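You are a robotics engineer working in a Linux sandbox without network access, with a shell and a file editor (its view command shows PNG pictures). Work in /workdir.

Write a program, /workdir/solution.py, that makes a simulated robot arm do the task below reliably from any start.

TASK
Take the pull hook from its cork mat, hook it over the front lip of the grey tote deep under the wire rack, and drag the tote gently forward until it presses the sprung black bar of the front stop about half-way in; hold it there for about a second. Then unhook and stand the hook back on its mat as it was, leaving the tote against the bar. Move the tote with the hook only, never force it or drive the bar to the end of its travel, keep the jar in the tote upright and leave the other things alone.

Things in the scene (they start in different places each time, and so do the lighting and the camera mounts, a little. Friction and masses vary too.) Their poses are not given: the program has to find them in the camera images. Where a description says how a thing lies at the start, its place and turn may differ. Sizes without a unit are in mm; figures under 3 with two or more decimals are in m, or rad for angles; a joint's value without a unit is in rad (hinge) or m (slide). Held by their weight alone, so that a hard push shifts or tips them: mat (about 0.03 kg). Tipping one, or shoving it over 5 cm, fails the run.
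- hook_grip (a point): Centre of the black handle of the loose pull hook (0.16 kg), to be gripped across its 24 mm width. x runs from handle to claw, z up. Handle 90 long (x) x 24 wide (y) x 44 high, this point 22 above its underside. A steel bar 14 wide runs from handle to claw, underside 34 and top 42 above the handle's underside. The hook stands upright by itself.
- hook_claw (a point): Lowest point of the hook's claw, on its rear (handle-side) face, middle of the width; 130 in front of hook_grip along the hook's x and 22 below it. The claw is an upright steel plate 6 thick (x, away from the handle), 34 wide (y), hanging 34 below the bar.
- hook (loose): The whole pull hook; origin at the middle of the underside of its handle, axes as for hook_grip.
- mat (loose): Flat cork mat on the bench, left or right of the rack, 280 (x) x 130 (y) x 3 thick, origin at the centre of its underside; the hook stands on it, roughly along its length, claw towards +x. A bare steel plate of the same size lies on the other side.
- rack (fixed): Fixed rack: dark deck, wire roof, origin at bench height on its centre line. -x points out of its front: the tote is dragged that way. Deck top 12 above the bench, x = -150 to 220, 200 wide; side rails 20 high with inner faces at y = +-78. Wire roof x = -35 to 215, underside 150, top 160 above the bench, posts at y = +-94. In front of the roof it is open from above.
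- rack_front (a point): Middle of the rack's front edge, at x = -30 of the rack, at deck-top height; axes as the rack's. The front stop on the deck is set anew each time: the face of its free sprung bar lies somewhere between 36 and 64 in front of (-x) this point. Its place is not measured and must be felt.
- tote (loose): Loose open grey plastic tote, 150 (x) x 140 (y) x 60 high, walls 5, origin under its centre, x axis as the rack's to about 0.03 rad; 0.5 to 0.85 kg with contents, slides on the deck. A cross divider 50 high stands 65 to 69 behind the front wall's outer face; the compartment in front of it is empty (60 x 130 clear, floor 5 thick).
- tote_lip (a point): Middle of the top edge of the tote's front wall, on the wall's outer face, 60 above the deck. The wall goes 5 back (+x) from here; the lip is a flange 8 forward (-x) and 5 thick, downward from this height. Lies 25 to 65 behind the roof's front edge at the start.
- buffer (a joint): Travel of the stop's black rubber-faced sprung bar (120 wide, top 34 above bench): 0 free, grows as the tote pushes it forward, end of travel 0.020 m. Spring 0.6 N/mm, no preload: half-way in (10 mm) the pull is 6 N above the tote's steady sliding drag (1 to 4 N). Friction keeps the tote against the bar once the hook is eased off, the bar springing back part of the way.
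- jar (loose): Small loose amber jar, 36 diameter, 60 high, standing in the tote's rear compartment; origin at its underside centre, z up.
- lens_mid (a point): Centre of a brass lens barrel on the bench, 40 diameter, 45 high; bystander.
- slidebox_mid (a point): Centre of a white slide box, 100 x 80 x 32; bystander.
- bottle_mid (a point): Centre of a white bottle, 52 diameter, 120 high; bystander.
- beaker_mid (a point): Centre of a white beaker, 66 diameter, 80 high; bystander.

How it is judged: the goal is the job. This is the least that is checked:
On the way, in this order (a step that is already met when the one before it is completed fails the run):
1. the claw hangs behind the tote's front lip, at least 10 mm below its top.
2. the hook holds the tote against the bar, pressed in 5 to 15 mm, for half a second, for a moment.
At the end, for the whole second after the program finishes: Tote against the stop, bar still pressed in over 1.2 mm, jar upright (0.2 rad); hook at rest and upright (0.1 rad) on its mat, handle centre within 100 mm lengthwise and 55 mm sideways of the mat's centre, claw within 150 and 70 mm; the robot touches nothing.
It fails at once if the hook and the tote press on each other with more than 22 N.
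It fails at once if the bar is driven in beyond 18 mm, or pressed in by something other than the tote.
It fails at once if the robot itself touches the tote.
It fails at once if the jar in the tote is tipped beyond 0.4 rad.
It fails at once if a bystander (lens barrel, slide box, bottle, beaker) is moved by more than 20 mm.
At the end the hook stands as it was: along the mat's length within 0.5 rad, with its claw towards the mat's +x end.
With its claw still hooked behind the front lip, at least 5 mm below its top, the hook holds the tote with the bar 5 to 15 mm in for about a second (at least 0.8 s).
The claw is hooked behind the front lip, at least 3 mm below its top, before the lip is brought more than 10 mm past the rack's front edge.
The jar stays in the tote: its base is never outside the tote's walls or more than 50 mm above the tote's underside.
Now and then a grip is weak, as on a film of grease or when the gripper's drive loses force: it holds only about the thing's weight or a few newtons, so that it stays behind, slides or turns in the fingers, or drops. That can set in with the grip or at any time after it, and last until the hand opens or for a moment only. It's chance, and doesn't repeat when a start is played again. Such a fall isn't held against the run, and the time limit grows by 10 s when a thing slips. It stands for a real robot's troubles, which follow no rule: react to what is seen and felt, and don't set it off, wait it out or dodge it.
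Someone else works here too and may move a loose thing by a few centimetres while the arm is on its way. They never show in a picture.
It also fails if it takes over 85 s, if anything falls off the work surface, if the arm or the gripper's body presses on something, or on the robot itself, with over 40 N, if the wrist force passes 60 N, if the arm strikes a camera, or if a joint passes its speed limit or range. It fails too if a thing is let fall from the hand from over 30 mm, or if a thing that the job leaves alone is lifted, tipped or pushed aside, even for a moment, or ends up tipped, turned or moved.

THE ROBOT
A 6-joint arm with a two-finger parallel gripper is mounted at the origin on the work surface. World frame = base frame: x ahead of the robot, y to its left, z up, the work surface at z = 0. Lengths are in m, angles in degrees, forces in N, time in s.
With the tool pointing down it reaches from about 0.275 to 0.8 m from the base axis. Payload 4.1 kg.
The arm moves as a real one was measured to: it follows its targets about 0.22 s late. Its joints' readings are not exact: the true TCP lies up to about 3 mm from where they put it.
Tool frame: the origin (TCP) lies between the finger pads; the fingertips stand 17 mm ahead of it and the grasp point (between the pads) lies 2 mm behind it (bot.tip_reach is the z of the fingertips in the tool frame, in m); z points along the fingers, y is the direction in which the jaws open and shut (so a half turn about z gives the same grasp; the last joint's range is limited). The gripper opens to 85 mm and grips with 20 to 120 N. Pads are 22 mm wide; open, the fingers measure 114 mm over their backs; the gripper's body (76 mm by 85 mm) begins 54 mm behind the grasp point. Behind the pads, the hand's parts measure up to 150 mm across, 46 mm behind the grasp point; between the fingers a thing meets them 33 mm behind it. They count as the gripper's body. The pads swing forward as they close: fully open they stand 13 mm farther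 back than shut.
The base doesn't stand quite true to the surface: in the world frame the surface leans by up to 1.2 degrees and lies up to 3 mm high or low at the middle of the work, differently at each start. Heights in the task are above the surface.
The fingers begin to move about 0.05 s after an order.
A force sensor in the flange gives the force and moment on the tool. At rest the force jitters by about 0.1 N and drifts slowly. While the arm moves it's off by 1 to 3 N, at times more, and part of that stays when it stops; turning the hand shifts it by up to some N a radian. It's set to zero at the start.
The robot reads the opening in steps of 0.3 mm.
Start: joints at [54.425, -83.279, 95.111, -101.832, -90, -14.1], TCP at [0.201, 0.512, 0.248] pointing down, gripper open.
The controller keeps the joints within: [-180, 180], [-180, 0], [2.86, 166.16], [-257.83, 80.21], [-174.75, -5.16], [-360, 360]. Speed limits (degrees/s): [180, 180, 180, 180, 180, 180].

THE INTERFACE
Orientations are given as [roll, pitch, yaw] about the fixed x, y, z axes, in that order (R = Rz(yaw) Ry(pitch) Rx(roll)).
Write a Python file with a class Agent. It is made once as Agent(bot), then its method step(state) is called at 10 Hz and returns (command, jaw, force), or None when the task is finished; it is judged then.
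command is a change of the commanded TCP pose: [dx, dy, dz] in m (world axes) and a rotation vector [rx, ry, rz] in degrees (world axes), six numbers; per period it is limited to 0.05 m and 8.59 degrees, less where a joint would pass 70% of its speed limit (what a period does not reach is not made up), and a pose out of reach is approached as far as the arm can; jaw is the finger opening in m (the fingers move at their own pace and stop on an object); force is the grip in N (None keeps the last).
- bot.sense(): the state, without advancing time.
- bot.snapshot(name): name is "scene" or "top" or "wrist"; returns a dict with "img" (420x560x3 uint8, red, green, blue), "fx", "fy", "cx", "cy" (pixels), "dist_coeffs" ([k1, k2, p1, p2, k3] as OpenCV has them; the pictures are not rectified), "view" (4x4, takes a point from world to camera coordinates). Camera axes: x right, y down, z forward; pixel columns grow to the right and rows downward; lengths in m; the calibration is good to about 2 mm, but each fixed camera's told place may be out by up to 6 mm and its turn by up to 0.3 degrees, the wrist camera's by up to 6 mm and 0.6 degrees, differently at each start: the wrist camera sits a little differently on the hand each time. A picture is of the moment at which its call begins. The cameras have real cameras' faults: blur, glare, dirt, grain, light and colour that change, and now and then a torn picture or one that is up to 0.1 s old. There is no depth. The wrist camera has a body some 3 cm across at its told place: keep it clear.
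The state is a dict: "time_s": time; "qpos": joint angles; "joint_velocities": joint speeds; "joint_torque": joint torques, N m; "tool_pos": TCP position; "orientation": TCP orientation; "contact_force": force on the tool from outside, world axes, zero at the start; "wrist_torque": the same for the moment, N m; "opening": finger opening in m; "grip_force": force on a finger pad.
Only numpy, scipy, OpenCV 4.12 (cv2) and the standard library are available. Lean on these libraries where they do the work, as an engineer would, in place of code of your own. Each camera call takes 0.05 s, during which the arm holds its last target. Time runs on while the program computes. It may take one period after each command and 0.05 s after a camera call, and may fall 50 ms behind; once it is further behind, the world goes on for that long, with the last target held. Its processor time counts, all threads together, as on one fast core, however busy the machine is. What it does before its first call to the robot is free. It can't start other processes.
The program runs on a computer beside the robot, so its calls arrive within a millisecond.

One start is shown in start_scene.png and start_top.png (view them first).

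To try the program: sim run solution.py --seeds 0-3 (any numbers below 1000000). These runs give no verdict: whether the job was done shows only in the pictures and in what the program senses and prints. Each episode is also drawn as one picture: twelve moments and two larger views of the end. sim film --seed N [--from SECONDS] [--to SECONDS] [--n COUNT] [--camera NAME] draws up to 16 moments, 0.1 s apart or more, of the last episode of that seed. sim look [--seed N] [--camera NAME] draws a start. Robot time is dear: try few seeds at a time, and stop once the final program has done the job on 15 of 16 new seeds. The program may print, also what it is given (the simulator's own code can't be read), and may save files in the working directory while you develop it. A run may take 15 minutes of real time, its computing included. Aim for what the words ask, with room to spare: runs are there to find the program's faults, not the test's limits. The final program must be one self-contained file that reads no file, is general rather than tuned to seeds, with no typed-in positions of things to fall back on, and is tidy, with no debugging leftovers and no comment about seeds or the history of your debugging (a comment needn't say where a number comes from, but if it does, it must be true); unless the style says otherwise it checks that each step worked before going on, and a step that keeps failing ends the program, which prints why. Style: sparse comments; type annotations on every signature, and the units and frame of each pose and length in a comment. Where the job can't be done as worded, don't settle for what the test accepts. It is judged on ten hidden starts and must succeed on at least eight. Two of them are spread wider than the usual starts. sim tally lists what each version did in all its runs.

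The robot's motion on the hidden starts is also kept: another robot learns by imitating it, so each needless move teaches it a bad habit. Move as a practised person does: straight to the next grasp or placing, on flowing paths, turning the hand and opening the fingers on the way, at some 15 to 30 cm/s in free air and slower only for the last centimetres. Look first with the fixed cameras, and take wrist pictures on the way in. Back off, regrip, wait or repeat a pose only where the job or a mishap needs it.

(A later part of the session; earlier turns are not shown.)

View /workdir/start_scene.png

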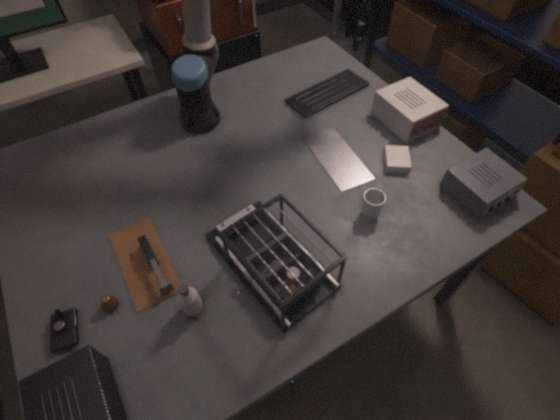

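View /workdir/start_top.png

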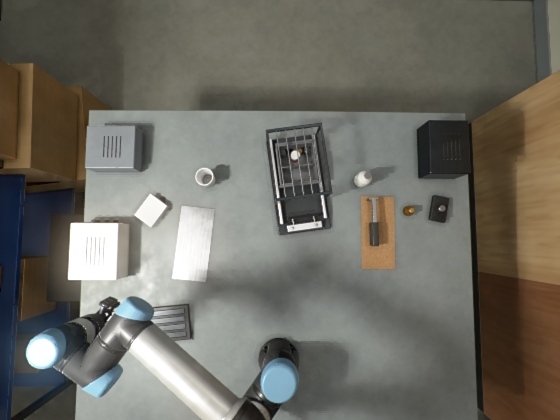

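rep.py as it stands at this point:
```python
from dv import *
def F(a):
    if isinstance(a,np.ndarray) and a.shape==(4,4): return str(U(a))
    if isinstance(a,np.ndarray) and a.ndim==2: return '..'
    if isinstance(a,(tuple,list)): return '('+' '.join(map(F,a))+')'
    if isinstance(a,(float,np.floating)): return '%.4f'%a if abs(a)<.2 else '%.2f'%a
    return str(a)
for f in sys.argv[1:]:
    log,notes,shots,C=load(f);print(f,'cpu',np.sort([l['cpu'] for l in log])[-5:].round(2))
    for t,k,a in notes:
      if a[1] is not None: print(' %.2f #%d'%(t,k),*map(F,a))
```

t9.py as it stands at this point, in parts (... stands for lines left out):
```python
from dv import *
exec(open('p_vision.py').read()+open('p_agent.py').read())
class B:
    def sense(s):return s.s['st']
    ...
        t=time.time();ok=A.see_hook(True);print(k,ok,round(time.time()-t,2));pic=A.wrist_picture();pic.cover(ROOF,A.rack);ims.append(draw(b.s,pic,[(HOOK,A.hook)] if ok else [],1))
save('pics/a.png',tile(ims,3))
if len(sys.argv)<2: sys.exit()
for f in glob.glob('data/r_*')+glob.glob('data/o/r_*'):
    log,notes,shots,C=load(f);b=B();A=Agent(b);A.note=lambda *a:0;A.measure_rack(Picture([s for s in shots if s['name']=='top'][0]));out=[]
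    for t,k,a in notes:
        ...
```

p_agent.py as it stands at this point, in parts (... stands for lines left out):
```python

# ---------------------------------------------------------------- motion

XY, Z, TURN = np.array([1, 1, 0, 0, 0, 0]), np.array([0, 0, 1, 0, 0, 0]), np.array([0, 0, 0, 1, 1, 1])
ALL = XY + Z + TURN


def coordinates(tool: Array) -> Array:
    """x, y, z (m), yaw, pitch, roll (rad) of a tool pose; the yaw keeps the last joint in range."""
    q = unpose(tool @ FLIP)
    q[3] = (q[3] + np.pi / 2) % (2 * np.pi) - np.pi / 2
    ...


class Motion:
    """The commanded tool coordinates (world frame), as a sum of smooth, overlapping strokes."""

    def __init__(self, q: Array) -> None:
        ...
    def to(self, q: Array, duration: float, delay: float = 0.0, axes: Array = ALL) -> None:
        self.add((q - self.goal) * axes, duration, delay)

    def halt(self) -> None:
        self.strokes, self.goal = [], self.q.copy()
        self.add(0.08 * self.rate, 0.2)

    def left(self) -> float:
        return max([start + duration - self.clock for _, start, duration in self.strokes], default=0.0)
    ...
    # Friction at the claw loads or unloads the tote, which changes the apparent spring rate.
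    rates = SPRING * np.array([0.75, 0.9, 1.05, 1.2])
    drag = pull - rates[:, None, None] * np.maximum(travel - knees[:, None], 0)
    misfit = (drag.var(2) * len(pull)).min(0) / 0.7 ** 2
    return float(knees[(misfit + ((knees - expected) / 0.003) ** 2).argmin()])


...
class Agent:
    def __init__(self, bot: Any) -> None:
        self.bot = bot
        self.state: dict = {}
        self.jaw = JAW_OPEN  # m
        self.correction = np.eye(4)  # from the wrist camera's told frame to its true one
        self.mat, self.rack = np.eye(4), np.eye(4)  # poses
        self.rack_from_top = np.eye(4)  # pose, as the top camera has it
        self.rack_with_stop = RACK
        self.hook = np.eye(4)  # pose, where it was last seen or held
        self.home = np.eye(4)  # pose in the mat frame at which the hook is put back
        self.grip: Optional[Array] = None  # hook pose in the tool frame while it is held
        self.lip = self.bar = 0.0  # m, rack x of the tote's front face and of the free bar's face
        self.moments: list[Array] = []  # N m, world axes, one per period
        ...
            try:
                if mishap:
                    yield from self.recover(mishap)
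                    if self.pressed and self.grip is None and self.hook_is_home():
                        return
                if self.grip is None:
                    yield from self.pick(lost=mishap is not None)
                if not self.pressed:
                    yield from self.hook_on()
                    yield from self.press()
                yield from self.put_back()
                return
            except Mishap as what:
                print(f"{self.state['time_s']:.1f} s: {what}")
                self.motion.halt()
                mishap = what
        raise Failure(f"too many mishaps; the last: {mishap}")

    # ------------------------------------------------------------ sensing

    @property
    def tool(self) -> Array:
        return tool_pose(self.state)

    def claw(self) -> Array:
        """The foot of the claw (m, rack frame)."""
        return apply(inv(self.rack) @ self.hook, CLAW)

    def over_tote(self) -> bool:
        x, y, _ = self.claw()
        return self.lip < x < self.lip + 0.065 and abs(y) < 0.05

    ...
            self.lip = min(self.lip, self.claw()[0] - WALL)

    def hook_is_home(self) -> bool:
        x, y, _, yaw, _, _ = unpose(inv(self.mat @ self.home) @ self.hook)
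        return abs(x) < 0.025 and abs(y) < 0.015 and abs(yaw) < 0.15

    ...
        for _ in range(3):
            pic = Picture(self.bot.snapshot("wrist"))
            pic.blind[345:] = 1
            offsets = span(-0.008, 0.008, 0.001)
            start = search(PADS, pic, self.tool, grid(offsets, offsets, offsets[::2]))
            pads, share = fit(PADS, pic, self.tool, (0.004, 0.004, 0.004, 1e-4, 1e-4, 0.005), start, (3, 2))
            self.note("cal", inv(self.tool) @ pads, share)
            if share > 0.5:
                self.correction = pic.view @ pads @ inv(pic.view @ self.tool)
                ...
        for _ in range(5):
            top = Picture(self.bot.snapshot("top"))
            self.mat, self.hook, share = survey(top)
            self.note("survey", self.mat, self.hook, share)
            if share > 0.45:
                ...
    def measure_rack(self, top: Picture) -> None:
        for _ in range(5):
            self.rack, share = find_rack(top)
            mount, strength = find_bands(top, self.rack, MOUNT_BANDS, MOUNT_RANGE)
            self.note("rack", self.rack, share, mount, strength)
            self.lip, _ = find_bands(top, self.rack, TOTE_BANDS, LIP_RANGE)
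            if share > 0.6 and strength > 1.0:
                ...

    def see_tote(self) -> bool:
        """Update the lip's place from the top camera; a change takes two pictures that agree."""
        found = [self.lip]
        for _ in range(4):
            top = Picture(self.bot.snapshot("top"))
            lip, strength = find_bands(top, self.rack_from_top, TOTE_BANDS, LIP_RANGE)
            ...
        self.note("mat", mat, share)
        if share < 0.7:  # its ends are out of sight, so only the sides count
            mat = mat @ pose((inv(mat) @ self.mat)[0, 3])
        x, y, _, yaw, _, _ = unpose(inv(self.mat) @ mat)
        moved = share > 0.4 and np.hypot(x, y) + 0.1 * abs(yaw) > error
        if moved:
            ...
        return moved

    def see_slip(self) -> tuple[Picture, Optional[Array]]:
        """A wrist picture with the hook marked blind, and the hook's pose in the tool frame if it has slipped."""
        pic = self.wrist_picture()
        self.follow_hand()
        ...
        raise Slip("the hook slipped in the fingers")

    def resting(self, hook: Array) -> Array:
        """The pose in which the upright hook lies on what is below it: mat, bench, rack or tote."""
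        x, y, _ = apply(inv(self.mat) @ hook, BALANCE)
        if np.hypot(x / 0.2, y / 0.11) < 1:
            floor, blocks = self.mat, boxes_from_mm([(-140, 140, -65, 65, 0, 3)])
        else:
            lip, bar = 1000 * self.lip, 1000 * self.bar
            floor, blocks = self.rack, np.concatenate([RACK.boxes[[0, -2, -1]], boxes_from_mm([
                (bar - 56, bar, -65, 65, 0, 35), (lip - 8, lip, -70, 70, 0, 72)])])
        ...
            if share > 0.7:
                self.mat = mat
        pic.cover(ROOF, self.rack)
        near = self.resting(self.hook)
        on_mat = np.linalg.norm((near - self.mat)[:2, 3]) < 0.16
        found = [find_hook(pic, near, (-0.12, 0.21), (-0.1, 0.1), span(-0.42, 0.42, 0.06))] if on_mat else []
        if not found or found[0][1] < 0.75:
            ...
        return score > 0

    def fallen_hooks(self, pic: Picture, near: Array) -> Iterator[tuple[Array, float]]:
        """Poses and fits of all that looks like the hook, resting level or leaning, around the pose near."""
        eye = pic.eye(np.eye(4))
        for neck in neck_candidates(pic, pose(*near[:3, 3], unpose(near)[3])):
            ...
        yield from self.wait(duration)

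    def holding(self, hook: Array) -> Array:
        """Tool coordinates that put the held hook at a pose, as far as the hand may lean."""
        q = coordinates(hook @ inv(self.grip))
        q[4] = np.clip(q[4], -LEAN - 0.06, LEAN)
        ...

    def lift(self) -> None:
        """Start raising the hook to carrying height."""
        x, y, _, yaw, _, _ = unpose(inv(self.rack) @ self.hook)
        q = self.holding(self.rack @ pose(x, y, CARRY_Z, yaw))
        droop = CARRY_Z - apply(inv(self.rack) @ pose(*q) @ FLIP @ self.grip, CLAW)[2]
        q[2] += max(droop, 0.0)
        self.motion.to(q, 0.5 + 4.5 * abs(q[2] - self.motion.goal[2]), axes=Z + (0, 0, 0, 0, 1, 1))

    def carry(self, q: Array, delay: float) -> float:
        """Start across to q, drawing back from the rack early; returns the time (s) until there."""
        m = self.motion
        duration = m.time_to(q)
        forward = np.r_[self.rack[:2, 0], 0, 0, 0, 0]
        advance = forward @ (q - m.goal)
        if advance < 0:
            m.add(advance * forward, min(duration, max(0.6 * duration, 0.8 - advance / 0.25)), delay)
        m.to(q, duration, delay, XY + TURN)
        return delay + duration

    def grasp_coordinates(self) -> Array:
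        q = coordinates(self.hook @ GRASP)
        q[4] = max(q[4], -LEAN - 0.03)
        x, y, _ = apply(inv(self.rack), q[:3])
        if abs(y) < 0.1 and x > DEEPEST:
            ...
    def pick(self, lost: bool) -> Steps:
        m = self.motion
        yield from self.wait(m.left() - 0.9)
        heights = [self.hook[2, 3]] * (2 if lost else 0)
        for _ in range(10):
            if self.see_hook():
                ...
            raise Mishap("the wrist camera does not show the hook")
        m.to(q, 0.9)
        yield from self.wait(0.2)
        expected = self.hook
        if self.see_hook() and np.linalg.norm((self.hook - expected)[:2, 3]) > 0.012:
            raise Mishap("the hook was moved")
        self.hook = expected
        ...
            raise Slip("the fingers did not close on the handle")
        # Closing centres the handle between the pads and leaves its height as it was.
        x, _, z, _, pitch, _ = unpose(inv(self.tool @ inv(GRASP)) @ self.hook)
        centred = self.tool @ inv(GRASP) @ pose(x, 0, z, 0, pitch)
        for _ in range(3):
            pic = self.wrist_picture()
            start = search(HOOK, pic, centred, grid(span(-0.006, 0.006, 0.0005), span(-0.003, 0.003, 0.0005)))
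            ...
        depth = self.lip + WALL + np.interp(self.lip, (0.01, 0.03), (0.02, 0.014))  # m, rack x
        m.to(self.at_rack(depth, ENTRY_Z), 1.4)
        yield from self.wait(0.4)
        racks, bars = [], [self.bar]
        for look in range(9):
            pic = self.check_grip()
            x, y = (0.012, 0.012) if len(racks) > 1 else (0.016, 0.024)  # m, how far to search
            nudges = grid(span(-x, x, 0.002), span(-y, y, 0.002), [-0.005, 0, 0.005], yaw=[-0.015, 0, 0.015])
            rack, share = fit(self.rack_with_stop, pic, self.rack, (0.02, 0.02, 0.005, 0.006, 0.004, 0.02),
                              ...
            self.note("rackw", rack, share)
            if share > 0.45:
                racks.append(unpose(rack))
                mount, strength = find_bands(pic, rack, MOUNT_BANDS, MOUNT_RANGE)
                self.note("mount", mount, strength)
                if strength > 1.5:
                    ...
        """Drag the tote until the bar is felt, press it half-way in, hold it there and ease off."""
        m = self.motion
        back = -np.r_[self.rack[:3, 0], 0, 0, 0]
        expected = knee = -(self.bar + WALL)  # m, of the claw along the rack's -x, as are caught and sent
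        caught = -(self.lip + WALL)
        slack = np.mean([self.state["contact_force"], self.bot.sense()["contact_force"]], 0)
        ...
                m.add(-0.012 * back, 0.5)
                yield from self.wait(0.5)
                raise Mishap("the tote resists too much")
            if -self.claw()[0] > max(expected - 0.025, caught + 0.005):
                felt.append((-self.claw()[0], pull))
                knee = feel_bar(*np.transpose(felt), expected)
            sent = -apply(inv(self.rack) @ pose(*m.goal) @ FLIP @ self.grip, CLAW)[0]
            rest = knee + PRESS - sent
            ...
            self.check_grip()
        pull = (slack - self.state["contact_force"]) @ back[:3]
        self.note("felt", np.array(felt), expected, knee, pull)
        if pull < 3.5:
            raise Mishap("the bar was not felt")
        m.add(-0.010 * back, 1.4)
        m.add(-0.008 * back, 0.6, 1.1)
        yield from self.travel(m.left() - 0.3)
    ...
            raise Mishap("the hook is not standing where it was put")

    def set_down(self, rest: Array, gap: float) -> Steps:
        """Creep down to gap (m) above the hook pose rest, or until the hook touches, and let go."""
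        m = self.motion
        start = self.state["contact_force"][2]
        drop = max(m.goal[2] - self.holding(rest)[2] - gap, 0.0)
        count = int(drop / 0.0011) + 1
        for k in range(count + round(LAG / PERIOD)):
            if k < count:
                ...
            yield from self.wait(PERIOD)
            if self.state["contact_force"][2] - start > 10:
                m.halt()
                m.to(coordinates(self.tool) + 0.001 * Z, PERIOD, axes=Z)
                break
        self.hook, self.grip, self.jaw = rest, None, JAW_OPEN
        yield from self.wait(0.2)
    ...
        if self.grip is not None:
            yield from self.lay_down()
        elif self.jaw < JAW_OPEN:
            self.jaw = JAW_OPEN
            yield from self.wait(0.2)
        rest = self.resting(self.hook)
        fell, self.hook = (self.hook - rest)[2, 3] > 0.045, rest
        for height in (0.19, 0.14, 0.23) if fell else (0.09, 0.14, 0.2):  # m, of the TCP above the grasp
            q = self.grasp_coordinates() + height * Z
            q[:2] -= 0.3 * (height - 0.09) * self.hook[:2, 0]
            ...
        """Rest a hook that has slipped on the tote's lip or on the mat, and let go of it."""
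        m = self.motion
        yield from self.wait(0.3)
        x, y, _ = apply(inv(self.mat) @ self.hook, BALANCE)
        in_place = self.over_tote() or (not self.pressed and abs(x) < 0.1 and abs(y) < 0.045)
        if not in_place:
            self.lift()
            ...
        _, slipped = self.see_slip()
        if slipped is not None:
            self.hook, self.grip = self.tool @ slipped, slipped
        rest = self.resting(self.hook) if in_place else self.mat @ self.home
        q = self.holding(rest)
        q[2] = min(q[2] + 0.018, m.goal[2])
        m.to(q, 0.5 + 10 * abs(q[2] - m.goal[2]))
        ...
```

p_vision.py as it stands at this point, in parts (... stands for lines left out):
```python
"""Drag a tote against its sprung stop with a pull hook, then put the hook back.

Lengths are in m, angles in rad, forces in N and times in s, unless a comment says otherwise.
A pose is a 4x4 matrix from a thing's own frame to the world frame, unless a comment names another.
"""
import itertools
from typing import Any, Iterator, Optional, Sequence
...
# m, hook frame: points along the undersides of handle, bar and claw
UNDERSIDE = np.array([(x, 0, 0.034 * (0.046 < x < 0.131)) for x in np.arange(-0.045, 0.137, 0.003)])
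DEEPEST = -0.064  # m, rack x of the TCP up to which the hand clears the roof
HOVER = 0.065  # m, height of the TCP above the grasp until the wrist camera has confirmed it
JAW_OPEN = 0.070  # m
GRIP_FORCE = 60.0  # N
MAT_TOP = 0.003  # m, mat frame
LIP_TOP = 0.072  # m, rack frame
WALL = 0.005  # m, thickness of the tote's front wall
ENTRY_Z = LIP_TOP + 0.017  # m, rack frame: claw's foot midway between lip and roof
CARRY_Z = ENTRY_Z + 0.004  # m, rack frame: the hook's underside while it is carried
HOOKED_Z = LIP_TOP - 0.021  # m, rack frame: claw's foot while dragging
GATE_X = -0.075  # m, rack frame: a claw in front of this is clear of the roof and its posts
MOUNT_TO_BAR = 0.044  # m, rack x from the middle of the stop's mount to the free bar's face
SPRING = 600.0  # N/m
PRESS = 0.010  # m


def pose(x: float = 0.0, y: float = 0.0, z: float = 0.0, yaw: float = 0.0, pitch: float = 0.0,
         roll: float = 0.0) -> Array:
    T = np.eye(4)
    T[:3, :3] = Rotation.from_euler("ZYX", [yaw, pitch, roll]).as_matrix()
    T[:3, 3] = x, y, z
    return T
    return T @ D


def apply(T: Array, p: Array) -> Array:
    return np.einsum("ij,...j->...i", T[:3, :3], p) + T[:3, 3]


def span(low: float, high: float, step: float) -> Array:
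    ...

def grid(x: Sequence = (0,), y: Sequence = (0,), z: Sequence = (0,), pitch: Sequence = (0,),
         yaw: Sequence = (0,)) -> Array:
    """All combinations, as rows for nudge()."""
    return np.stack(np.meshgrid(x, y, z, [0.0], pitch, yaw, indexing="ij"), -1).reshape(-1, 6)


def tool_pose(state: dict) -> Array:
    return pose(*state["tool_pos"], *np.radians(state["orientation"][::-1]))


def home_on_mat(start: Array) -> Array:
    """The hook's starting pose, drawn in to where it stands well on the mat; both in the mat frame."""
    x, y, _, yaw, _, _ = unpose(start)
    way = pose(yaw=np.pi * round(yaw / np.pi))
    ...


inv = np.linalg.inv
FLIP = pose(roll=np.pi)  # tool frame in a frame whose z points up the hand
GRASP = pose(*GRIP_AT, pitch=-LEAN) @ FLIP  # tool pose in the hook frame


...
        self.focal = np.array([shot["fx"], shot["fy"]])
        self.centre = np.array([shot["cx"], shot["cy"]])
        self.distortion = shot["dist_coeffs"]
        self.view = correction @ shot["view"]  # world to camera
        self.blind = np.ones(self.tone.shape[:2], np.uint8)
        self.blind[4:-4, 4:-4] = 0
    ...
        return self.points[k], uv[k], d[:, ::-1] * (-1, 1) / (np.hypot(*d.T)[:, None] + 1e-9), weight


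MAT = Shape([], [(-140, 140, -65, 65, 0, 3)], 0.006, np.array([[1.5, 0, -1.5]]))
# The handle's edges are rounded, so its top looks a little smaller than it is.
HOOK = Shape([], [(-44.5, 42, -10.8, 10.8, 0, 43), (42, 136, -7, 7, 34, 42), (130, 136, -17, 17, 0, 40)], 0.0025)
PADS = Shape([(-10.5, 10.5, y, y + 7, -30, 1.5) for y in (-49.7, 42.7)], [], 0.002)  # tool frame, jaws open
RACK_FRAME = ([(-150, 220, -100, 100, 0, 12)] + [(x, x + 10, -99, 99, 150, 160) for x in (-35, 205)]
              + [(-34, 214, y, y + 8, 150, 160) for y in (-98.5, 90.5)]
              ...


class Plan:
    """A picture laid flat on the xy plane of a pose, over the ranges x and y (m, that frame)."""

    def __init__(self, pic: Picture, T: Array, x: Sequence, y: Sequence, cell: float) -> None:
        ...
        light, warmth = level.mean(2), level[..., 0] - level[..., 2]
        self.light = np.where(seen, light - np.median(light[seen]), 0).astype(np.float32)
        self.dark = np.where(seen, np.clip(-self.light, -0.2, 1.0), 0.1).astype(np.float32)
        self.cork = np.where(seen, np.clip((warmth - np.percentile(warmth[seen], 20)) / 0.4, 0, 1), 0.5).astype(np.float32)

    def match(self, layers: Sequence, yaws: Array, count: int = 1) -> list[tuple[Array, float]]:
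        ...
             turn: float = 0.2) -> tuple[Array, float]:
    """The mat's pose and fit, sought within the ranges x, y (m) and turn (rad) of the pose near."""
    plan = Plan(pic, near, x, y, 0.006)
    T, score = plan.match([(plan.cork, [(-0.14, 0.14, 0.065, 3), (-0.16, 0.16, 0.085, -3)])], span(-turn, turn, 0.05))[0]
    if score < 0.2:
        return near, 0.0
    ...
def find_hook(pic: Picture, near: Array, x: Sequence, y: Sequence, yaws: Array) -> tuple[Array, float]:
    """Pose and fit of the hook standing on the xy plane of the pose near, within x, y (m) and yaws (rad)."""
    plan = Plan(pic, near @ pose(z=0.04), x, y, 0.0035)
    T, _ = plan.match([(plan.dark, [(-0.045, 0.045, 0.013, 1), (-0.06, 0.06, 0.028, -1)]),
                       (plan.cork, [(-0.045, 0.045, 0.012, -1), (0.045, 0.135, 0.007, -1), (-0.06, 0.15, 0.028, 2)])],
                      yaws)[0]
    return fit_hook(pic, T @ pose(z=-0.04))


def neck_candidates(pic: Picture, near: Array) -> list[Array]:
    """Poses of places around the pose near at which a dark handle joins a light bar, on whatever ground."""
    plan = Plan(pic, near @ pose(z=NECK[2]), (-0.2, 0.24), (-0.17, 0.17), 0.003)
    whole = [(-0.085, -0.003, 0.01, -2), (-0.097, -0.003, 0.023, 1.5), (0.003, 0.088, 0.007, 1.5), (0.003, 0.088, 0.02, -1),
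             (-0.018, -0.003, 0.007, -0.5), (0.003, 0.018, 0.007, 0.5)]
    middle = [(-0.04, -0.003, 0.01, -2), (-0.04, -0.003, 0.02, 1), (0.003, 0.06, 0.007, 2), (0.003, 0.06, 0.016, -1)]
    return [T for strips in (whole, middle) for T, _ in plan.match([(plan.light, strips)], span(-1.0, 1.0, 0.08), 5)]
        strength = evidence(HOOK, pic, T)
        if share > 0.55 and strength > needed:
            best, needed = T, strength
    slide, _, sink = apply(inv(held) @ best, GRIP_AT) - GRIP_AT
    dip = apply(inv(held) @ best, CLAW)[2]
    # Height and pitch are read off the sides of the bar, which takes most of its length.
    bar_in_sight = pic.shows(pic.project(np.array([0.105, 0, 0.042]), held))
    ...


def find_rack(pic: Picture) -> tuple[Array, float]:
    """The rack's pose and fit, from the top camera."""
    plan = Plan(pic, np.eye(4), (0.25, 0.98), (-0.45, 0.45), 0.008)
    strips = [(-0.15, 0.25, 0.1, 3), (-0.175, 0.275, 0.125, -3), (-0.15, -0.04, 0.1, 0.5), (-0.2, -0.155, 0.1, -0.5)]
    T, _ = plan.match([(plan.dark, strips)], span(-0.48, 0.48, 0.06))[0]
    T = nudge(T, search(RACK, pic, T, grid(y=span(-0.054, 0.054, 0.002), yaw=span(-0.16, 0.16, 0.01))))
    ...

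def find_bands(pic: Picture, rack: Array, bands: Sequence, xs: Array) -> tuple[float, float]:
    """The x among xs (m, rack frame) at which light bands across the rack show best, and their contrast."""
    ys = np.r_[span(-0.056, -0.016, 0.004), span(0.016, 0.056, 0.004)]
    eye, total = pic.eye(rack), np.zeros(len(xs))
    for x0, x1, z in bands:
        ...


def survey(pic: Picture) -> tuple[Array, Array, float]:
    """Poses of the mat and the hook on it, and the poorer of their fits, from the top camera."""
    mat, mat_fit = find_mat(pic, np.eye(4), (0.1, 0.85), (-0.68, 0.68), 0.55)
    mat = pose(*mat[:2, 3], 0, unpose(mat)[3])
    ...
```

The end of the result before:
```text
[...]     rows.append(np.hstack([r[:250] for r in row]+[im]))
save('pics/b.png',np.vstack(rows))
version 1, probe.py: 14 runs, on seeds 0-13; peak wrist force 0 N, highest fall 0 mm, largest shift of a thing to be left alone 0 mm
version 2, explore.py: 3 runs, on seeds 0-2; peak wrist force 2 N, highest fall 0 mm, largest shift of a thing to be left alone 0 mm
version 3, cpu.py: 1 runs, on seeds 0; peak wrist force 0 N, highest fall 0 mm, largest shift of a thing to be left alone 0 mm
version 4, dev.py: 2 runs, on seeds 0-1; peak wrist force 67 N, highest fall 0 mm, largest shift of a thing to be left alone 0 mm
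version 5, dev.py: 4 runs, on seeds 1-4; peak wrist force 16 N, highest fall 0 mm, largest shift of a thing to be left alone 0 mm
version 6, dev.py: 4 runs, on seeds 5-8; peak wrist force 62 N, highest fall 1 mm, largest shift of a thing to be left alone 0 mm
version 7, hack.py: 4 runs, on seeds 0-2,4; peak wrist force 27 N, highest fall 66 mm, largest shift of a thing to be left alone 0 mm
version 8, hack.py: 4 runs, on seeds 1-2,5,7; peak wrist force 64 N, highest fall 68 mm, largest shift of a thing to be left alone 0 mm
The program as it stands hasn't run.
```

```bash
cd /workdir && export OPENBLAS_NUM_THREADS=1 && cat dv.py && cat > tk.py <<'E'
from dv import *;from p_vision import *
import glob
def fb(travel,pull,expected,lv):
    knees = expected + span(-0.008, 0.008, 0.0002)
    rates = SPRING * np.array([0.75, 0.9, 1.05, 1.2])
    drag = pull - rates[:, None, None] * np.maximum(travel - knees[:, None], 0)
    misfit = (drag.var(2) * len(pull)/0.7**2+((drag.mean(2)-2.5)/lv)**2).min(0)
    return float(knees[(misfit + ((knees - expected) / 0.003) ** 2).argmin()])
for f in sorted(glob.glob('data/o/r_*')+glob.glob('data/r_*')):
    try: log,notes,shots,C=load(f)
    except Exception as e: continue
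    for t,k,a in notes:
        if a[0]=='felt' and len(a)>4:
            fe=a[1]
            if len(fe)==0: print(f,'empty',a[4]);continue
            print(f,len(fe),'knee-exp %.1f'%(1e3*(a[3]-a[2])),'new %.1f'%(1e3*(fb(*fe.T,a[2],1.8)-a[2])),'drag %.1f'%fe[:5,1].mean(),'pull %.1f'%a[4], 'lastonly %.1f'%(1e3*(fb(*fe[-5:].T,a[2],1.8)-a[2])))
E
python3 tk.py
```

```text
import pickle,time,sys,glob,os
import numpy as np,cv2
np.set_printoptions(precision=4,suppress=True,linewidth=170)
def save(n,im): cv2.imwrite(n,im[...,::-1])
def draw(shot,pic,items,k=2,gam=.7,blind=True):
    im=(255*(shot['img']/255)**gam)
    if blind: im[pic.blind>0]*=(.8,.8,1)
    im=cv2.resize(im.astype('u1'),None,fx=k,fy=k,interpolation=cv2.INTER_CUBIC)
    for sh,T in items:
        _,uv,_,_=sh.edges(pic,T)
        for u in uv: cv2.circle(im,tuple(np.rint((u+.5)*k-.5).astype(int).tolist()),1,(255,0,0),-1)
    return im
def tile(ims,n):
    ims=list(ims)+[ims[0]*0]*(-len(ims)%n);return np.vstack([np.hstack(ims[i:i+n]) for i in range(0,len(ims),n)])
def U(T):
    from p_vision import unpose
    u=unpose(T);return np.r_[u[:3]*1000,np.degrees(u[3:])].round(1)
def load(f):
    o={'log':[],'note':[],'shot':[]}
    with open(f,'rb') as h:
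        while True:
            try:k,x=pickle.load(h)
            except Exception:break
            o[k].append(x)
    return o['log'],o['note'],o['shot'],o['log'][-1]['C']
data/o/r_18615_127077.pkl empty 7.580432058716671
data/o/r_18617_126744.pkl 14 knee-exp -0.4 new -0.4 drag 2.6 pull 6.8 lastonly -0.2
data/o/r_18617_126888.pkl 13 knee-exp -2.4 new -2.4 drag 3.0 pull 8.1 lastonly -1.6
data/o/r_18617_126953.pkl 15 knee-exp 0.8 new 1.4 drag 4.2 pull 9.1 lastonly -0.6
data/o/r_18838_125754.pkl 17 knee-exp 3.4 new 3.6 drag 2.8 pull 7.0 lastonly 1.2
data/o/r_18838_127322.pkl 13 knee-exp -3.2 new -3.4 drag 4.1 pull 8.5 lastonly -2.4
data/o/r_18838_127448.pkl 13 knee-exp -2.6 new -2.8 drag 2.4 pull 6.8 lastonly -1.0
data/o/r_19067_124600.pkl 20 knee-exp 7.8 new 7.6 drag 3.2 pull 7.2 lastonly 2.4
data/o/r_19067_126744.pkl 14 knee-exp -0.8 new -0.8 drag 3.0 pull 8.2 lastonly -0.8
data/o/r_19126_126888.pkl 12 knee-exp -0.8 new -0.8 drag 3.2 pull 7.6 lastonly -0.8
data/r_19443_126744.pkl 15 knee-exp 1.0 new 1.0 drag 3.6 pull 8.2 lastonly -0.4
data/r_19485_125754.pkl empty 2.040273029888816
data/r_19485_125754.pkl empty 8.245036213396599
data/r_19577_123818.pkl 16 knee-exp 2.8 new 2.8 drag 3.4 pull 7.3 lastonly 0.4
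```

```bash
cd /workdir && export OPENBLAS_NUM_THREADS=1 && python3 rep.py data/o/r_19067_124600.pkl | cut -c1-200; python3 rods.py data/o/r_19067_124600.pkl data/o/r_18838_125754.pkl data/o/r_18838_127322.pkl data/r_19577_123818.pkl
```

View /workdir/pics/b.png

```text
data/o/r_19067_124600.pkl cpu [0.15 0.18 0.21 0.27 0.45]
 0.00 #0 cal [-2.5  1.7 -2.   0.  -0.   0. ] 0.77
 0.00 #1 survey [ 411.5 -347.     0.    -1.5    0.     0. ] [ 465.  -354.6    3.  -179.8   -0.     0. ] 0.92
 0.00 #1 rack [ 608.7 -147.6    1.2   -8.7    0.1   -0. ] 0.93 -0.1150 4.00
 3.77 #2 mat [ 407.9 -351.    -0.3   -1.1   -0.     0.1] 1.00
 3.77 #2 look [ 461.5 -364.7    2.7  176.6    0.    -0.1] 0.73 0.61
 4.17 #3 mat [ 408.1 -350.8   -0.9   -1.1    0.     0.1] 1.00
 4.17 #3 look [ 461.5 -362.7    2.7  177.2   -0.    -0.1] 0.76 0.65
 4.53 #4 mat [ 408.  -350.5   -0.9   -1.2   -0.     0. ] 1.00
 4.53 #4 look [ 461.6 -362.7    2.6  177.2    0.    -0. ] 0.79 0.64
 4.78 #5 mat [ 394.9 -350.1   -0.9   -1.2    0.1    0. ] 0.50
 4.78 #5 look [ 461.5 -362.6    2.8  177.1    0.    -0. ] 0.84 0.65
 6.03 #6 grip [ 0.1  0.  -0.4  0.  -0.  -0. ] [ 0.8 -0.1  1.2  0.  -0.1  0. ] 0.87
 10.82 #12 mat [ 406.9 -348.8   -3.1   -1.2    0.1    0.1] 1.00
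 10.82 #12 look [ 503.5 -159.1   35.9   85.1    0.     0.1] 0.32 0.34
 11.97 #13 mat [ 406.7 -348.5   -3.4   -1.3    0.1    0.2] 1.00
 11.97 #13 look [ 508.2 -131.8   34.2   82.     0.     0.1] 0.34 0.33
 13.20 #14 mat [ 406.2 -348.    -3.4   -1.3    0.2    0.2] 1.00
 13.20 #14 look [ 404.5 -197.1    8.9   49.8  -11.4   -1.2] 0.77 0.60
 13.25 #15 mat [ 406.2 -347.9   -3.4   -1.3    0.2    0.2] 1.00
 13.25 #15 look [ 403.9 -196.5   10.    49.8  -11.1    0.1] 0.73 0.60
 13.66 #16 mat [ 406.2 -347.9   -3.3   -1.3    0.2    0.2] 1.00
 13.66 #16 look [ 403.9 -196.5   10.    49.9  -11.1    0.1] 0.72 0.60
 14.01 #17 mat [ 406.3 -348.4   -3.6   -1.2    0.2    0.2] 1.00
 14.01 #17 look [ 404.3 -196.4   10.3   49.8  -11.1    0.1] 0.69 0.58
 14.36 #18 mat [ 407.7 -348.8   -8.7   -0.6    0.4    0.4] 1.00
 14.36 #18 look [ 406.7 -196.1   10.4   50.6  -11.1   -0.1] 0.58 0.50
 14.71 #19 mat [ 407.5 -350.1   -4.2   -1.3    0.3    0.3] 0.97
 14.71 #19 look [ 404.8 -197.3    9.8   49.8  -11.1    0.1] 0.63 0.55
 14.96 #20 mat [ 407.5 -350.1   -4.2   -1.3    0.3    0.3] 0.0000
 14.96 #20 look [ 404.9 -197.5    9.5   49.8  -11.4    0.1] 0.56 0.55
 16.21 #21 grip [ 4.6  0.  -2.4 -0.  -9.4  0. ] [ 5.6 -0.1 -1.8  0.2 -9.4 -0. ] 0.65
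 17.66 #24 lip 0.0130 5.64
 18.21 #25 rackw [ 627.4 -150.1    1.2   -8.1    0.1    0.3] 0.84
 18.21 #25 mount -0.1370 3.24
 18.56 #26 rackw [ 624.5 -149.4    1.    -7.7    0.     0.6] 0.67
 18.56 #26 mount -0.1335 2.59
 18.81 #27 rackw [ 605.4 -147.4    0.4   -8.3    0.2    0.8] 0.48
 18.81 #27 mount -0.1140 2.01
 19.06 #28 rackw [ 613.2 -149.5    1.6   -8.2    0.1    0.9] 0.40
 25.11 #43 felt .. 0.0752 0.0830 7.19
 26.86 #46 mat [ 411.4 -348.    -4.8   -1.7    0.3    0.3] 1.00
 30.01 #51 lip -0.0770 7.20
 30.01 #52 lip -0.0770 7.18
 30.41 #53 mat [ 382.6 -350.2    0.1   -1.2    0.2    0.2] 0.50
 30.76 #54 mat [ 376.6 -350.1   -0.5   -1.2    0.1    0.3] 0.50
 33.16 #56 mat [ 408.4 -350.4   -0.9   -1.2    0.2    0.2] 1.00
 33.16 #56 look [ 462.5 -358.4    2.1 -179.7   -0.2   -0.2] 0.76 0.60
```

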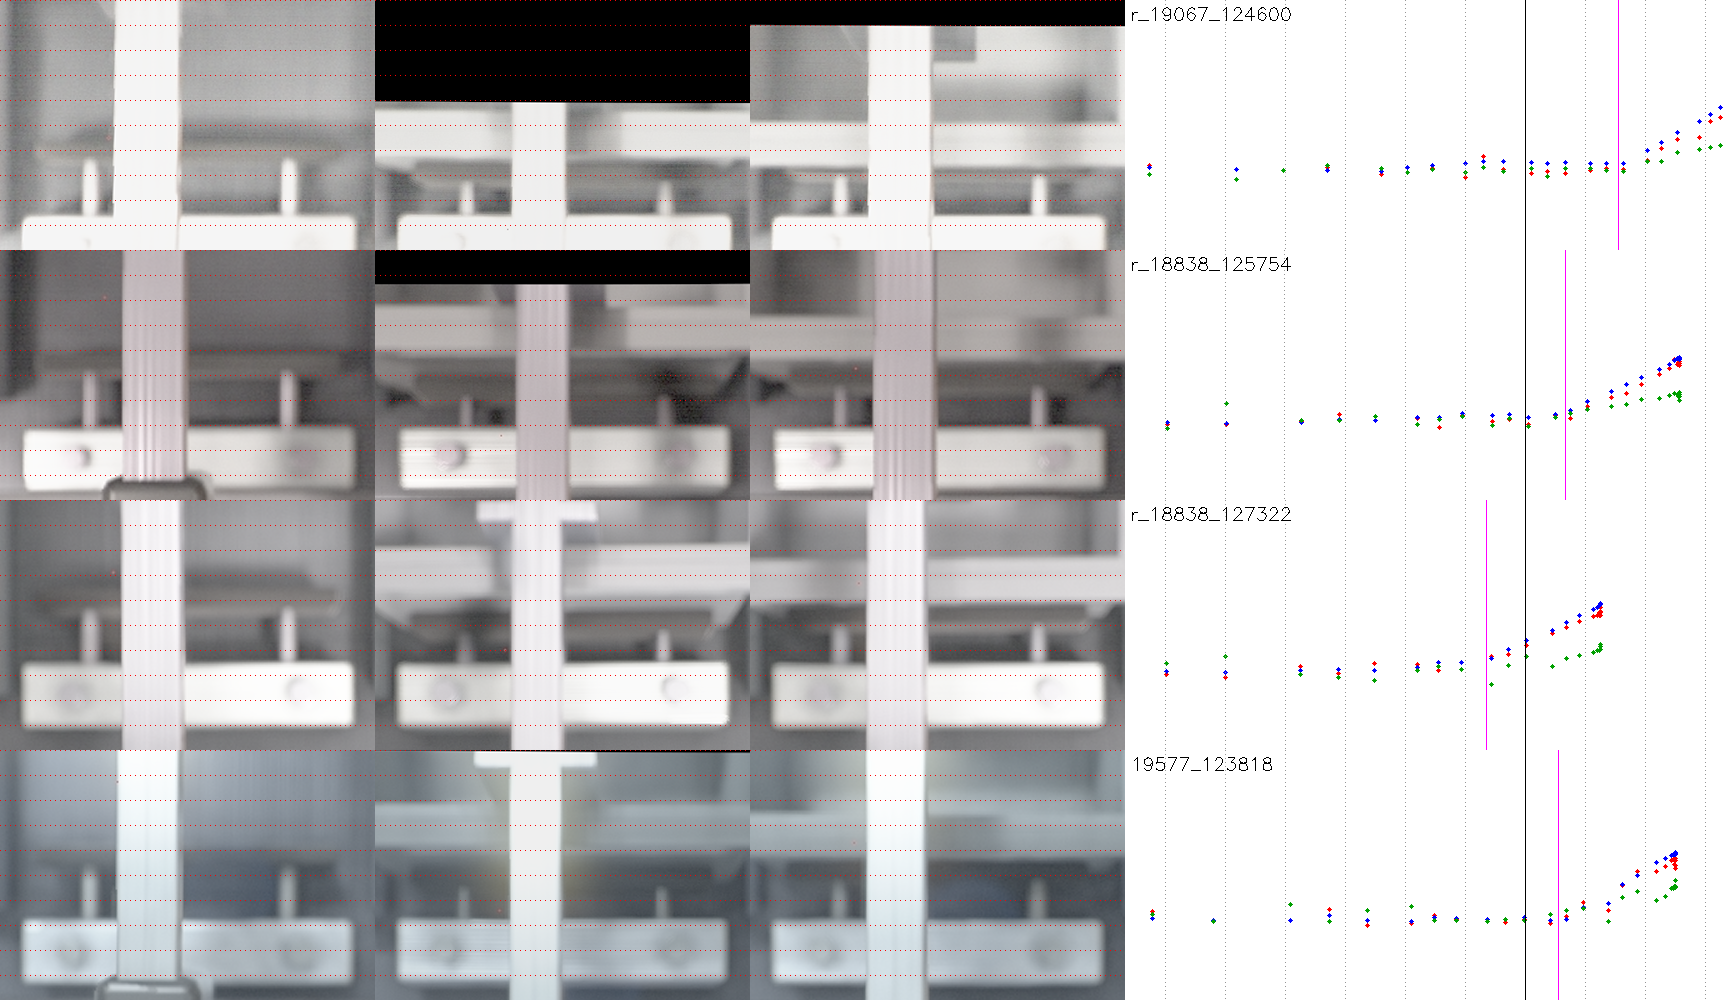

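```bash
cd /workdir && export OPENBLAS_NUM_THREADS=1 && python3 - <<'E'
def sub(f,pairs):
    s=open(f).read()
    for a,b in pairs:
        assert s.count(a)==1,(a,s.count(a))
        s=s.replace(a,b)
    open(f,'w').write(s)
sub('p_agent.py',[
('''    knees = expected + span(-0.008, 0.008, 0.0002)
''','''    knees = expected + span(-0.012, 0.014, 0.0002)
'''),
('''    misfit = (drag.var(2) * len(pull)).min(0) / 0.7 ** 2
    return float(knees[(misfit + ((knees - expected) / 0.003) ** 2).argmin()])''',
'''    misfit = drag.var(2) * len(pull) / 0.7 ** 2 + ((drag.mean(2) - DRAG) / 1.8) ** 2
    return float(knees[(misfit.min(0) + ((knees - expected) / 0.004) ** 2).argmin()])'''),
('''            if -self.claw()[0] > max(expected - 0.025, caught + 0.005):
                felt.append((-self.claw()[0], pull))
''','''            reached = -self.claw()[0]
            if reached > expected - 0.03 and (reached > caught + 0.005 or pull > DRAG + 1.5):
                felt.append((reached, pull))
'''),
("# m, of the claw along the rack's -x, as are caught and sent","# m, of the claw along the rack's -x, as are the lengths below"),
('''        if pull < 3.5:
            raise Mishap("the bar was not felt")
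''','''        if pull < DRAG + 1.5:
            raise Mishap("the bar was not felt")
        print(f"{self.state['time_s']:.1f} s: held the tote {1000 * (-self.claw()[0] - knee):.0f} mm past "
              f"the felt touch of the bar, pulling {pull:.1f} N")
'''),
('''            self.jaw = JAW_OPEN
            yield from self.wait(0.2)
        rest''','''            self.jaw = JAW_OPEN
            if m.goal[2] < self.tool[2, 3]:  # on its way down, the hand would land on the hook
                m.halt(0.0)
                m.to(coordinates(self.tool) + 0.015 * Z, PERIOD, axes=Z)
            yield from self.wait(0.2)
        rest'''),
('''    def halt(self) -> None:
        self.strokes, self.goal = [], self.q.copy()
        self.add(0.08 * self.rate, 0.2)
''','''    def halt(self, coast: float = 0.08) -> None:
        """Drop all strokes and come to rest within the way covered in coast (s) at the present speed."""
        self.strokes, self.goal = [], self.q.copy()
        self.add(coast * self.rate, 0.2)
'''),
('''                m.halt()
                m.to(coordinates(self.tool) + 0.001''','''                m.halt(0.0)
                m.to(coordinates(self.tool) + 0.001'''),
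('''    """The commanded tool coordinates (world frame), as a sum of smooth, overlapping strokes."""''',
'''    """The commanded tool coordinates (m and rad, world frame), as a sum of smooth, overlapping strokes."""'''),
('''    """x, y, z (m), yaw, pitch, roll (rad) of a tool pose; the yaw keeps the last joint in range."""''',
'''    """World x, y, z (m), yaw, pitch, roll (rad) of a tool pose; the yaw keeps the last joint in range."""'''),
('''XY, Z, TURN = np''','''# Masks of the tool coordinates.
XY, Z, TURN = np'''),
('''        self.state: dict = {}
''','''        self.state: dict = {}
        self.motion = Motion(np.zeros(6))
'''),
("# from the wrist camera's told frame to its true one","# m, from the wrist camera's told frame to its true one"),
("np.eye(4), np.eye(4)  # poses","np.eye(4), np.eye(4)  # poses (m, world frame)"),
("# pose, as the top camera has it","# pose (m, world frame), as the top camera has it"),
("# pose, where it was last seen or held","# pose (m, world frame), where it was last seen or held"),
("# pose in the mat frame at which","# pose (m, mat frame) at which"),
("# hook pose in the tool frame while","# hook pose (m, tool frame) while"),
('''    def tool(self) -> Array:
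''','''    def tool(self) -> Array:
        """The measured tool pose (m, world frame)."""
'''),
('''    def over_tote(self) -> bool:
        x, y, _ = self.claw()''','''    def over_tote(self) -> bool:
        x, y, _ = self.claw()  # m, rack frame'''),
("        x, y, _, yaw, _, _ = unpose(inv(self.mat @ self.home) @ self.hook)","        x, y, _, yaw, _, _ = unpose(inv(self.mat @ self.home) @ self.hook)  # m and rad, frame of the home pose"),
("            offsets = span(-0.008, 0.008, 0.001)","            offsets = span(-0.008, 0.008, 0.001)  # m, tool frame"),
("MOUNT_RANGE)\n            self.note(\"rack\"","MOUNT_RANGE)  # m, rack x\n            self.note(\"rack\""),
("        found = [self.lip]\n","        found = [self.lip]  # m, rack x\n"),
("        x, y, _, yaw, _, _ = unpose(inv(self.mat) @ mat)","        x, y, _, yaw, _, _ = unpose(inv(self.mat) @ mat)  # m and rad, mat frame"),
("and the hook's pose in the tool frame if it has slipped","and the hook's pose (m, tool frame) if it has slipped"),
('"""The pose in which the upright hook lies on what is below it: mat, bench, rack or tote."""','"""The pose (m, world frame) in which the upright hook lies on the mat, bench, rack or tote below it."""'),
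("            lip, bar = 1000 * self.lip, 1000 * self.bar","            lip, bar = 1000 * self.lip, 1000 * self.bar  # mm, rack x"),
("        near = self.resting(self.hook)\n","        near = self.resting(self.hook)  # pose (m, world frame)\n"),
('"""Poses and fits of all that looks like the hook, resting level or leaning, around the pose near."""','"""Poses (m, world frame) and fits of all that looks like a resting hook around the pose near."""'),
('"""Tool coordinates that put the held hook at a pose, as far as the hand may lean."""','"""Tool coordinates that put the held hook at a pose (m, world frame), as far as the hand may lean."""'),
("        x, y, _, yaw, _, _ = unpose(inv(self.rack) @ self.hook)","        x, y, _, yaw, _, _ = unpose(inv(self.rack) @ self.hook)  # m and rad, rack frame"),
("@ FLIP @ self.grip, CLAW)[2]\n","@ FLIP @ self.grip, CLAW)[2]  # m, rack z\n"),
('"""Start across to q, drawing','"""Start across to the tool coordinates q, drawing'),
("        advance = forward @ (q - m.goal)","        advance = forward @ (q - m.goal)  # m, rack x"),
('''    def grasp_coordinates(self) -> Array:
''','''    def grasp_coordinates(self) -> Array:
        """Tool coordinates (m and rad, world frame) for gripping the hook with the hand clear of the roof."""
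'''),
("        heights = [self.hook[2, 3]] * (2 if lost else 0)","        heights = [self.hook[2, 3]] * (2 if lost else 0)  # m, world z"),
("        expected = self.hook\n","        expected = self.hook  # pose (m, world frame)\n"),
("pose(x, 0, z, 0, pitch)\n","pose(x, 0, z, 0, pitch)  # hook pose (m, world frame)\n"),
("        racks, bars = [], [self.bar]","        racks, bars = [], [self.bar]  # unposed rack poses (m, world frame); m, rack x"),
("# m, how far to search","# m, rack frame: how far to search"),
('"""Creep down to gap (m) above the hook pose rest, or until the hook touches, and let go."""','"""Creep down to gap (m) above the hook pose rest (m, world frame), or until it touches, and let go."""'),
("- gap, 0.0)\n","- gap, 0.0)  # m, world z\n"),
("        rest = self.resting(self.hook)\n        fell","        rest = self.resting(self.hook)  # pose (m, world frame)\n        fell"),
("        x, y, _ = apply(inv(self.mat) @ self.hook, BALANCE)\n        in_place","        x, y, _ = apply(inv(self.mat) @ self.hook, BALANCE)  # m, mat frame\n        in_place"),
("if in_place else self.mat @ self.home\n","if in_place else self.mat @ self.home  # pose (m, world frame)\n"),
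('''                    if self.pressed and self.grip is None and self.hook_is_home():
                        return
''','''                    if self.pressed and self.grip is None and self.hook_is_home():
                        break
'''),
('''                yield from self.put_back()
                return
''','''                yield from self.put_back()
                break
'''),
('''        raise Failure(f"too many mishaps; the last: {mishap}")
''','''        else:
            raise Failure(f"too many mishaps; the last: {mishap}")
        x, y, _, yaw, _, _ = unpose(inv(self.mat) @ self.hook)  # m and rad, mat frame
        print(f"{self.state['time_s']:.1f} s: done; the hook stands {1000 * abs(x):.0f} mm along and "
              f"{1000 * abs(y):.0f} mm across from the mat's centre, turned {np.arctan(np.tan(yaw)):.2f} rad")
'''),
])
sub('p_vision.py',[
("A pose is a 4x4 matrix from a thing's own frame to the world frame, unless a comment names another.\n",
 "A pose is a 4x4 matrix (m) from a thing's own frame to the world frame, unless a comment names another.\n"
 "Search ranges and nudges of a pose are in that pose's own frame.\n"),
("PRESS = 0.010  # m\n","DRAG = 2.5  # N, middle of the range of the tote's sliding drag\nPRESS = 0.010  # m, half the bar's travel\n"),
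("JAW_OPEN = 0.070  # m\n","JAW_OPEN = 0.070  # m, between the pads\n"),
("HOVER = 0.065  # m, height of the TCP","HOVER = 0.065  # m, world z of the TCP"),
('''         roll: float = 0.0) -> Array:
''','''         roll: float = 0.0) -> Array:
    """The pose with origin x, y, z (m) and these turns (rad) in its parent frame."""
'''),
('''def apply(T: Array, p: Array) -> Array:
''','''def apply(T: Array, p: Array) -> Array:
    """The points p (m, frame of the pose T) in T's parent frame."""
'''),
('"""All combinations, as rows for nudge()."""','"""All combinations of shifts (m) and turns (rad), as rows for nudge()."""'),
('''def tool_pose(state: dict) -> Array:
''','''def tool_pose(state: dict) -> Array:
    """The tool's pose (m, world frame)."""
'''),
("both in the mat frame","both in m, mat frame"),
("  # tool frame in a frame whose z points up the hand","  # tool pose (m) in a frame at the TCP whose z points up the hand"),
("# tool pose in the hook frame","# tool pose (m, hook frame)"),
("  # world to camera","  # m, world frame to camera frame"),
("# tool frame, jaws open","# mm, tool frame, jaws open"),
("0.006, np.array([[1.5, 0, -1.5]]))","0.006, np.array([[1.5, 0, -1.5]]))  # mm, mat frame"),
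("# The handle's edges are rounded,","# mm, hook frame. The handle's edges are rounded,"),
("        self.cork = np.where(seen, np.clip((warmth - np.percentile(warmth[seen], 20)) / 0.4, 0, 1), 0.5).astype(np.float32)",
 "        cork = np.clip((warmth - np.percentile(warmth[seen], 20)) / 0.4, 0, 1)\n        self.cork = np.where(seen, cork, 0.5).astype(np.float32)"),
("over the ranges x and y (m, that frame).","over the ranges x and y in cells (m, that frame)."),
("    T, score = plan.match([(plan.cork, [(-0.14, 0.14, 0.065, 3), (-0.16, 0.16, 0.085, -3)])], span(-turn, turn, 0.05))[0]",
 "    strips = [(-0.14, 0.14, 0.065, 3), (-0.16, 0.16, 0.085, -3)]  # m, mat frame\n    T, score = plan.match([(plan.cork, strips)], span(-turn, turn, 0.05))[0]"),
('''    T, _ = plan.match([(plan.dark, [(-0.045, 0.045, 0.013, 1), (-0.06, 0.06, 0.028, -1)]),
                       (plan.cork, [(-0.045, 0.045, 0.012, -1), (0.045, 0.135, 0.007, -1), (-0.06, 0.15, 0.028, 2)])],
                      yaws)[0]
''','''    handle = [(-0.045, 0.045, 0.013, 1), (-0.06, 0.06, 0.028, -1)]  # m, hook frame
    whole = [(-0.045, 0.045, 0.012, -1), (0.045, 0.135, 0.007, -1), (-0.06, 0.15, 0.028, 2)]  # m, hook frame
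    T, _ = plan.match([(plan.dark, handle), (plan.cork, whole)], yaws)[0]
'''),
('''    whole = [(-0.085, -0.003, 0.01, -2), (-0.097, -0.003, 0.023, 1.5), (0.003, 0.088, 0.007, 1.5), (0.003, 0.088, 0.02, -1),
             (-0.018''','''    # m, hook axes, from the neck
    whole = [(-0.085, -0.003, 0.01, -2), (-0.097, -0.003, 0.023, 1.5), (0.003, 0.088, 0.007, 1.5),
             (0.003, 0.088, 0.02, -1), (-0.018'''),
("apply(inv(held) @ best, GRIP_AT) - GRIP_AT\n    dip = apply(inv(held) @ best, CLAW)[2]","apply(inv(held) @ best, GRIP_AT) - GRIP_AT  # m, hook frame\n    dip = apply(inv(held) @ best, CLAW)[2]  # m, hook frame"),
("    strips = [(-0.15, 0.25, 0.1, 3)","    # m, rack frame\n    strips = [(-0.15, 0.25, 0.1, 3)"),
("span(0.016, 0.056, 0.004)]","span(0.016, 0.056, 0.004)]  # m, rack y, either side of the hook"),
("Poses of the mat and the hook on it,","Poses (m, world frame) of the mat and the hook on it,"),
("The rack's pose and fit,","The rack's pose (m, world frame) and fit,"),
])
E
cat > mk.sh <<'E'
cat p_vision.py p_agent.py | grep -v 'self.note(' > solution.py
cat p_vision.py p_agent.py p_log.py > dev.py
E
sh mk.sh; awk 'length>120{print FILENAME": "FNR" "length}' solution.py; python3 -m pyflakes solution.py; python3 -c "import solution"; mv data/r_* data/o/; sim run dev.py --seeds 20-23
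```

```text
solution.py: 819 121
seed 20: ran (24.11 s, 0.36 s of it while the program computed)
  peaks (forces smoothed over 0.04 s; joint_speed as a share of its limit): {'wrist_N': 9.38, 'joint_speed': 0.58}
  printed:
    /workdir/data/r_19780_127863.pkl
    14.6 s: held the tote 10 mm past the felt touch of the bar, pulling 8.2 N
    22.8 s: done; the hook stands 60 mm along and 10 mm across from the mat's centre, turned -0.06 rad
    END pressed-in mm 8.0 hook on mat [ 60. -10. 176.]
seed 21: ran (24.15 s, 0.5 s of it while the program computed)
  peaks (forces smoothed over 0.04 s; joint_speed as a share of its limit): {'wrist_N': 8.88, 'joint_speed': 0.53}
  printed:
    /workdir/data/r_19779_126667.pkl
    14.5 s: held the tote 9 mm past the felt touch of the bar, pulling 8.5 N
    22.8 s: done; the hook stands 25 mm along and 19 mm across from the mat's centre, turned -0.13 rad
    END pressed-in mm 4.0 hook on mat [ 25. -19. 173.]
seed 22: ran (22.26 s, 0.36 s of it while the program computed)
  peaks (forces smoothed over 0.04 s; joint_speed as a share of its limit): {'wrist_N': 30.15, 'joint_speed': 0.24}
  printed:
    /workdir/data/r_19780_124301.pkl
    13.6 s: held the tote 10 mm past the felt touch of the bar, pulling 7.6 N
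    20.9 s: done; the hook stands 25 mm along and 7 mm across from the mat's centre, turned 0.02 rad
    END pressed-in mm 8.0 hook on mat [-25.   7.   1.]
seed 23: ran (24.46 s, 0.51 s of it while the program computed)
  peaks (forces smoothed over 0.04 s; joint_speed as a share of its limit): {'wrist_N': 46.72, 'joint_speed': 0.35}
  printed:
    /workdir/data/r_19779_128660.pkl
    15.7 s: held the tote 10 mm past the felt touch of the bar, pulling 8.4 N
    23.1 s: done; the hook stands 51 mm along and 8 mm across from the mat's centre, turned -0.09 rad
    END pressed-in mm 7.5 hook on mat [-51.  -8.  -5.]
seed 20 drawn, picture: /workdir/pics/film_40_20.png
seed 21 drawn, picture: /workdir/pics/film_40_21.png
seed 22 drawn, picture: /workdir/pics/film_40_22.png
seed 23 drawn, picture: /workdir/pics/film_40_23.png
4 run
```

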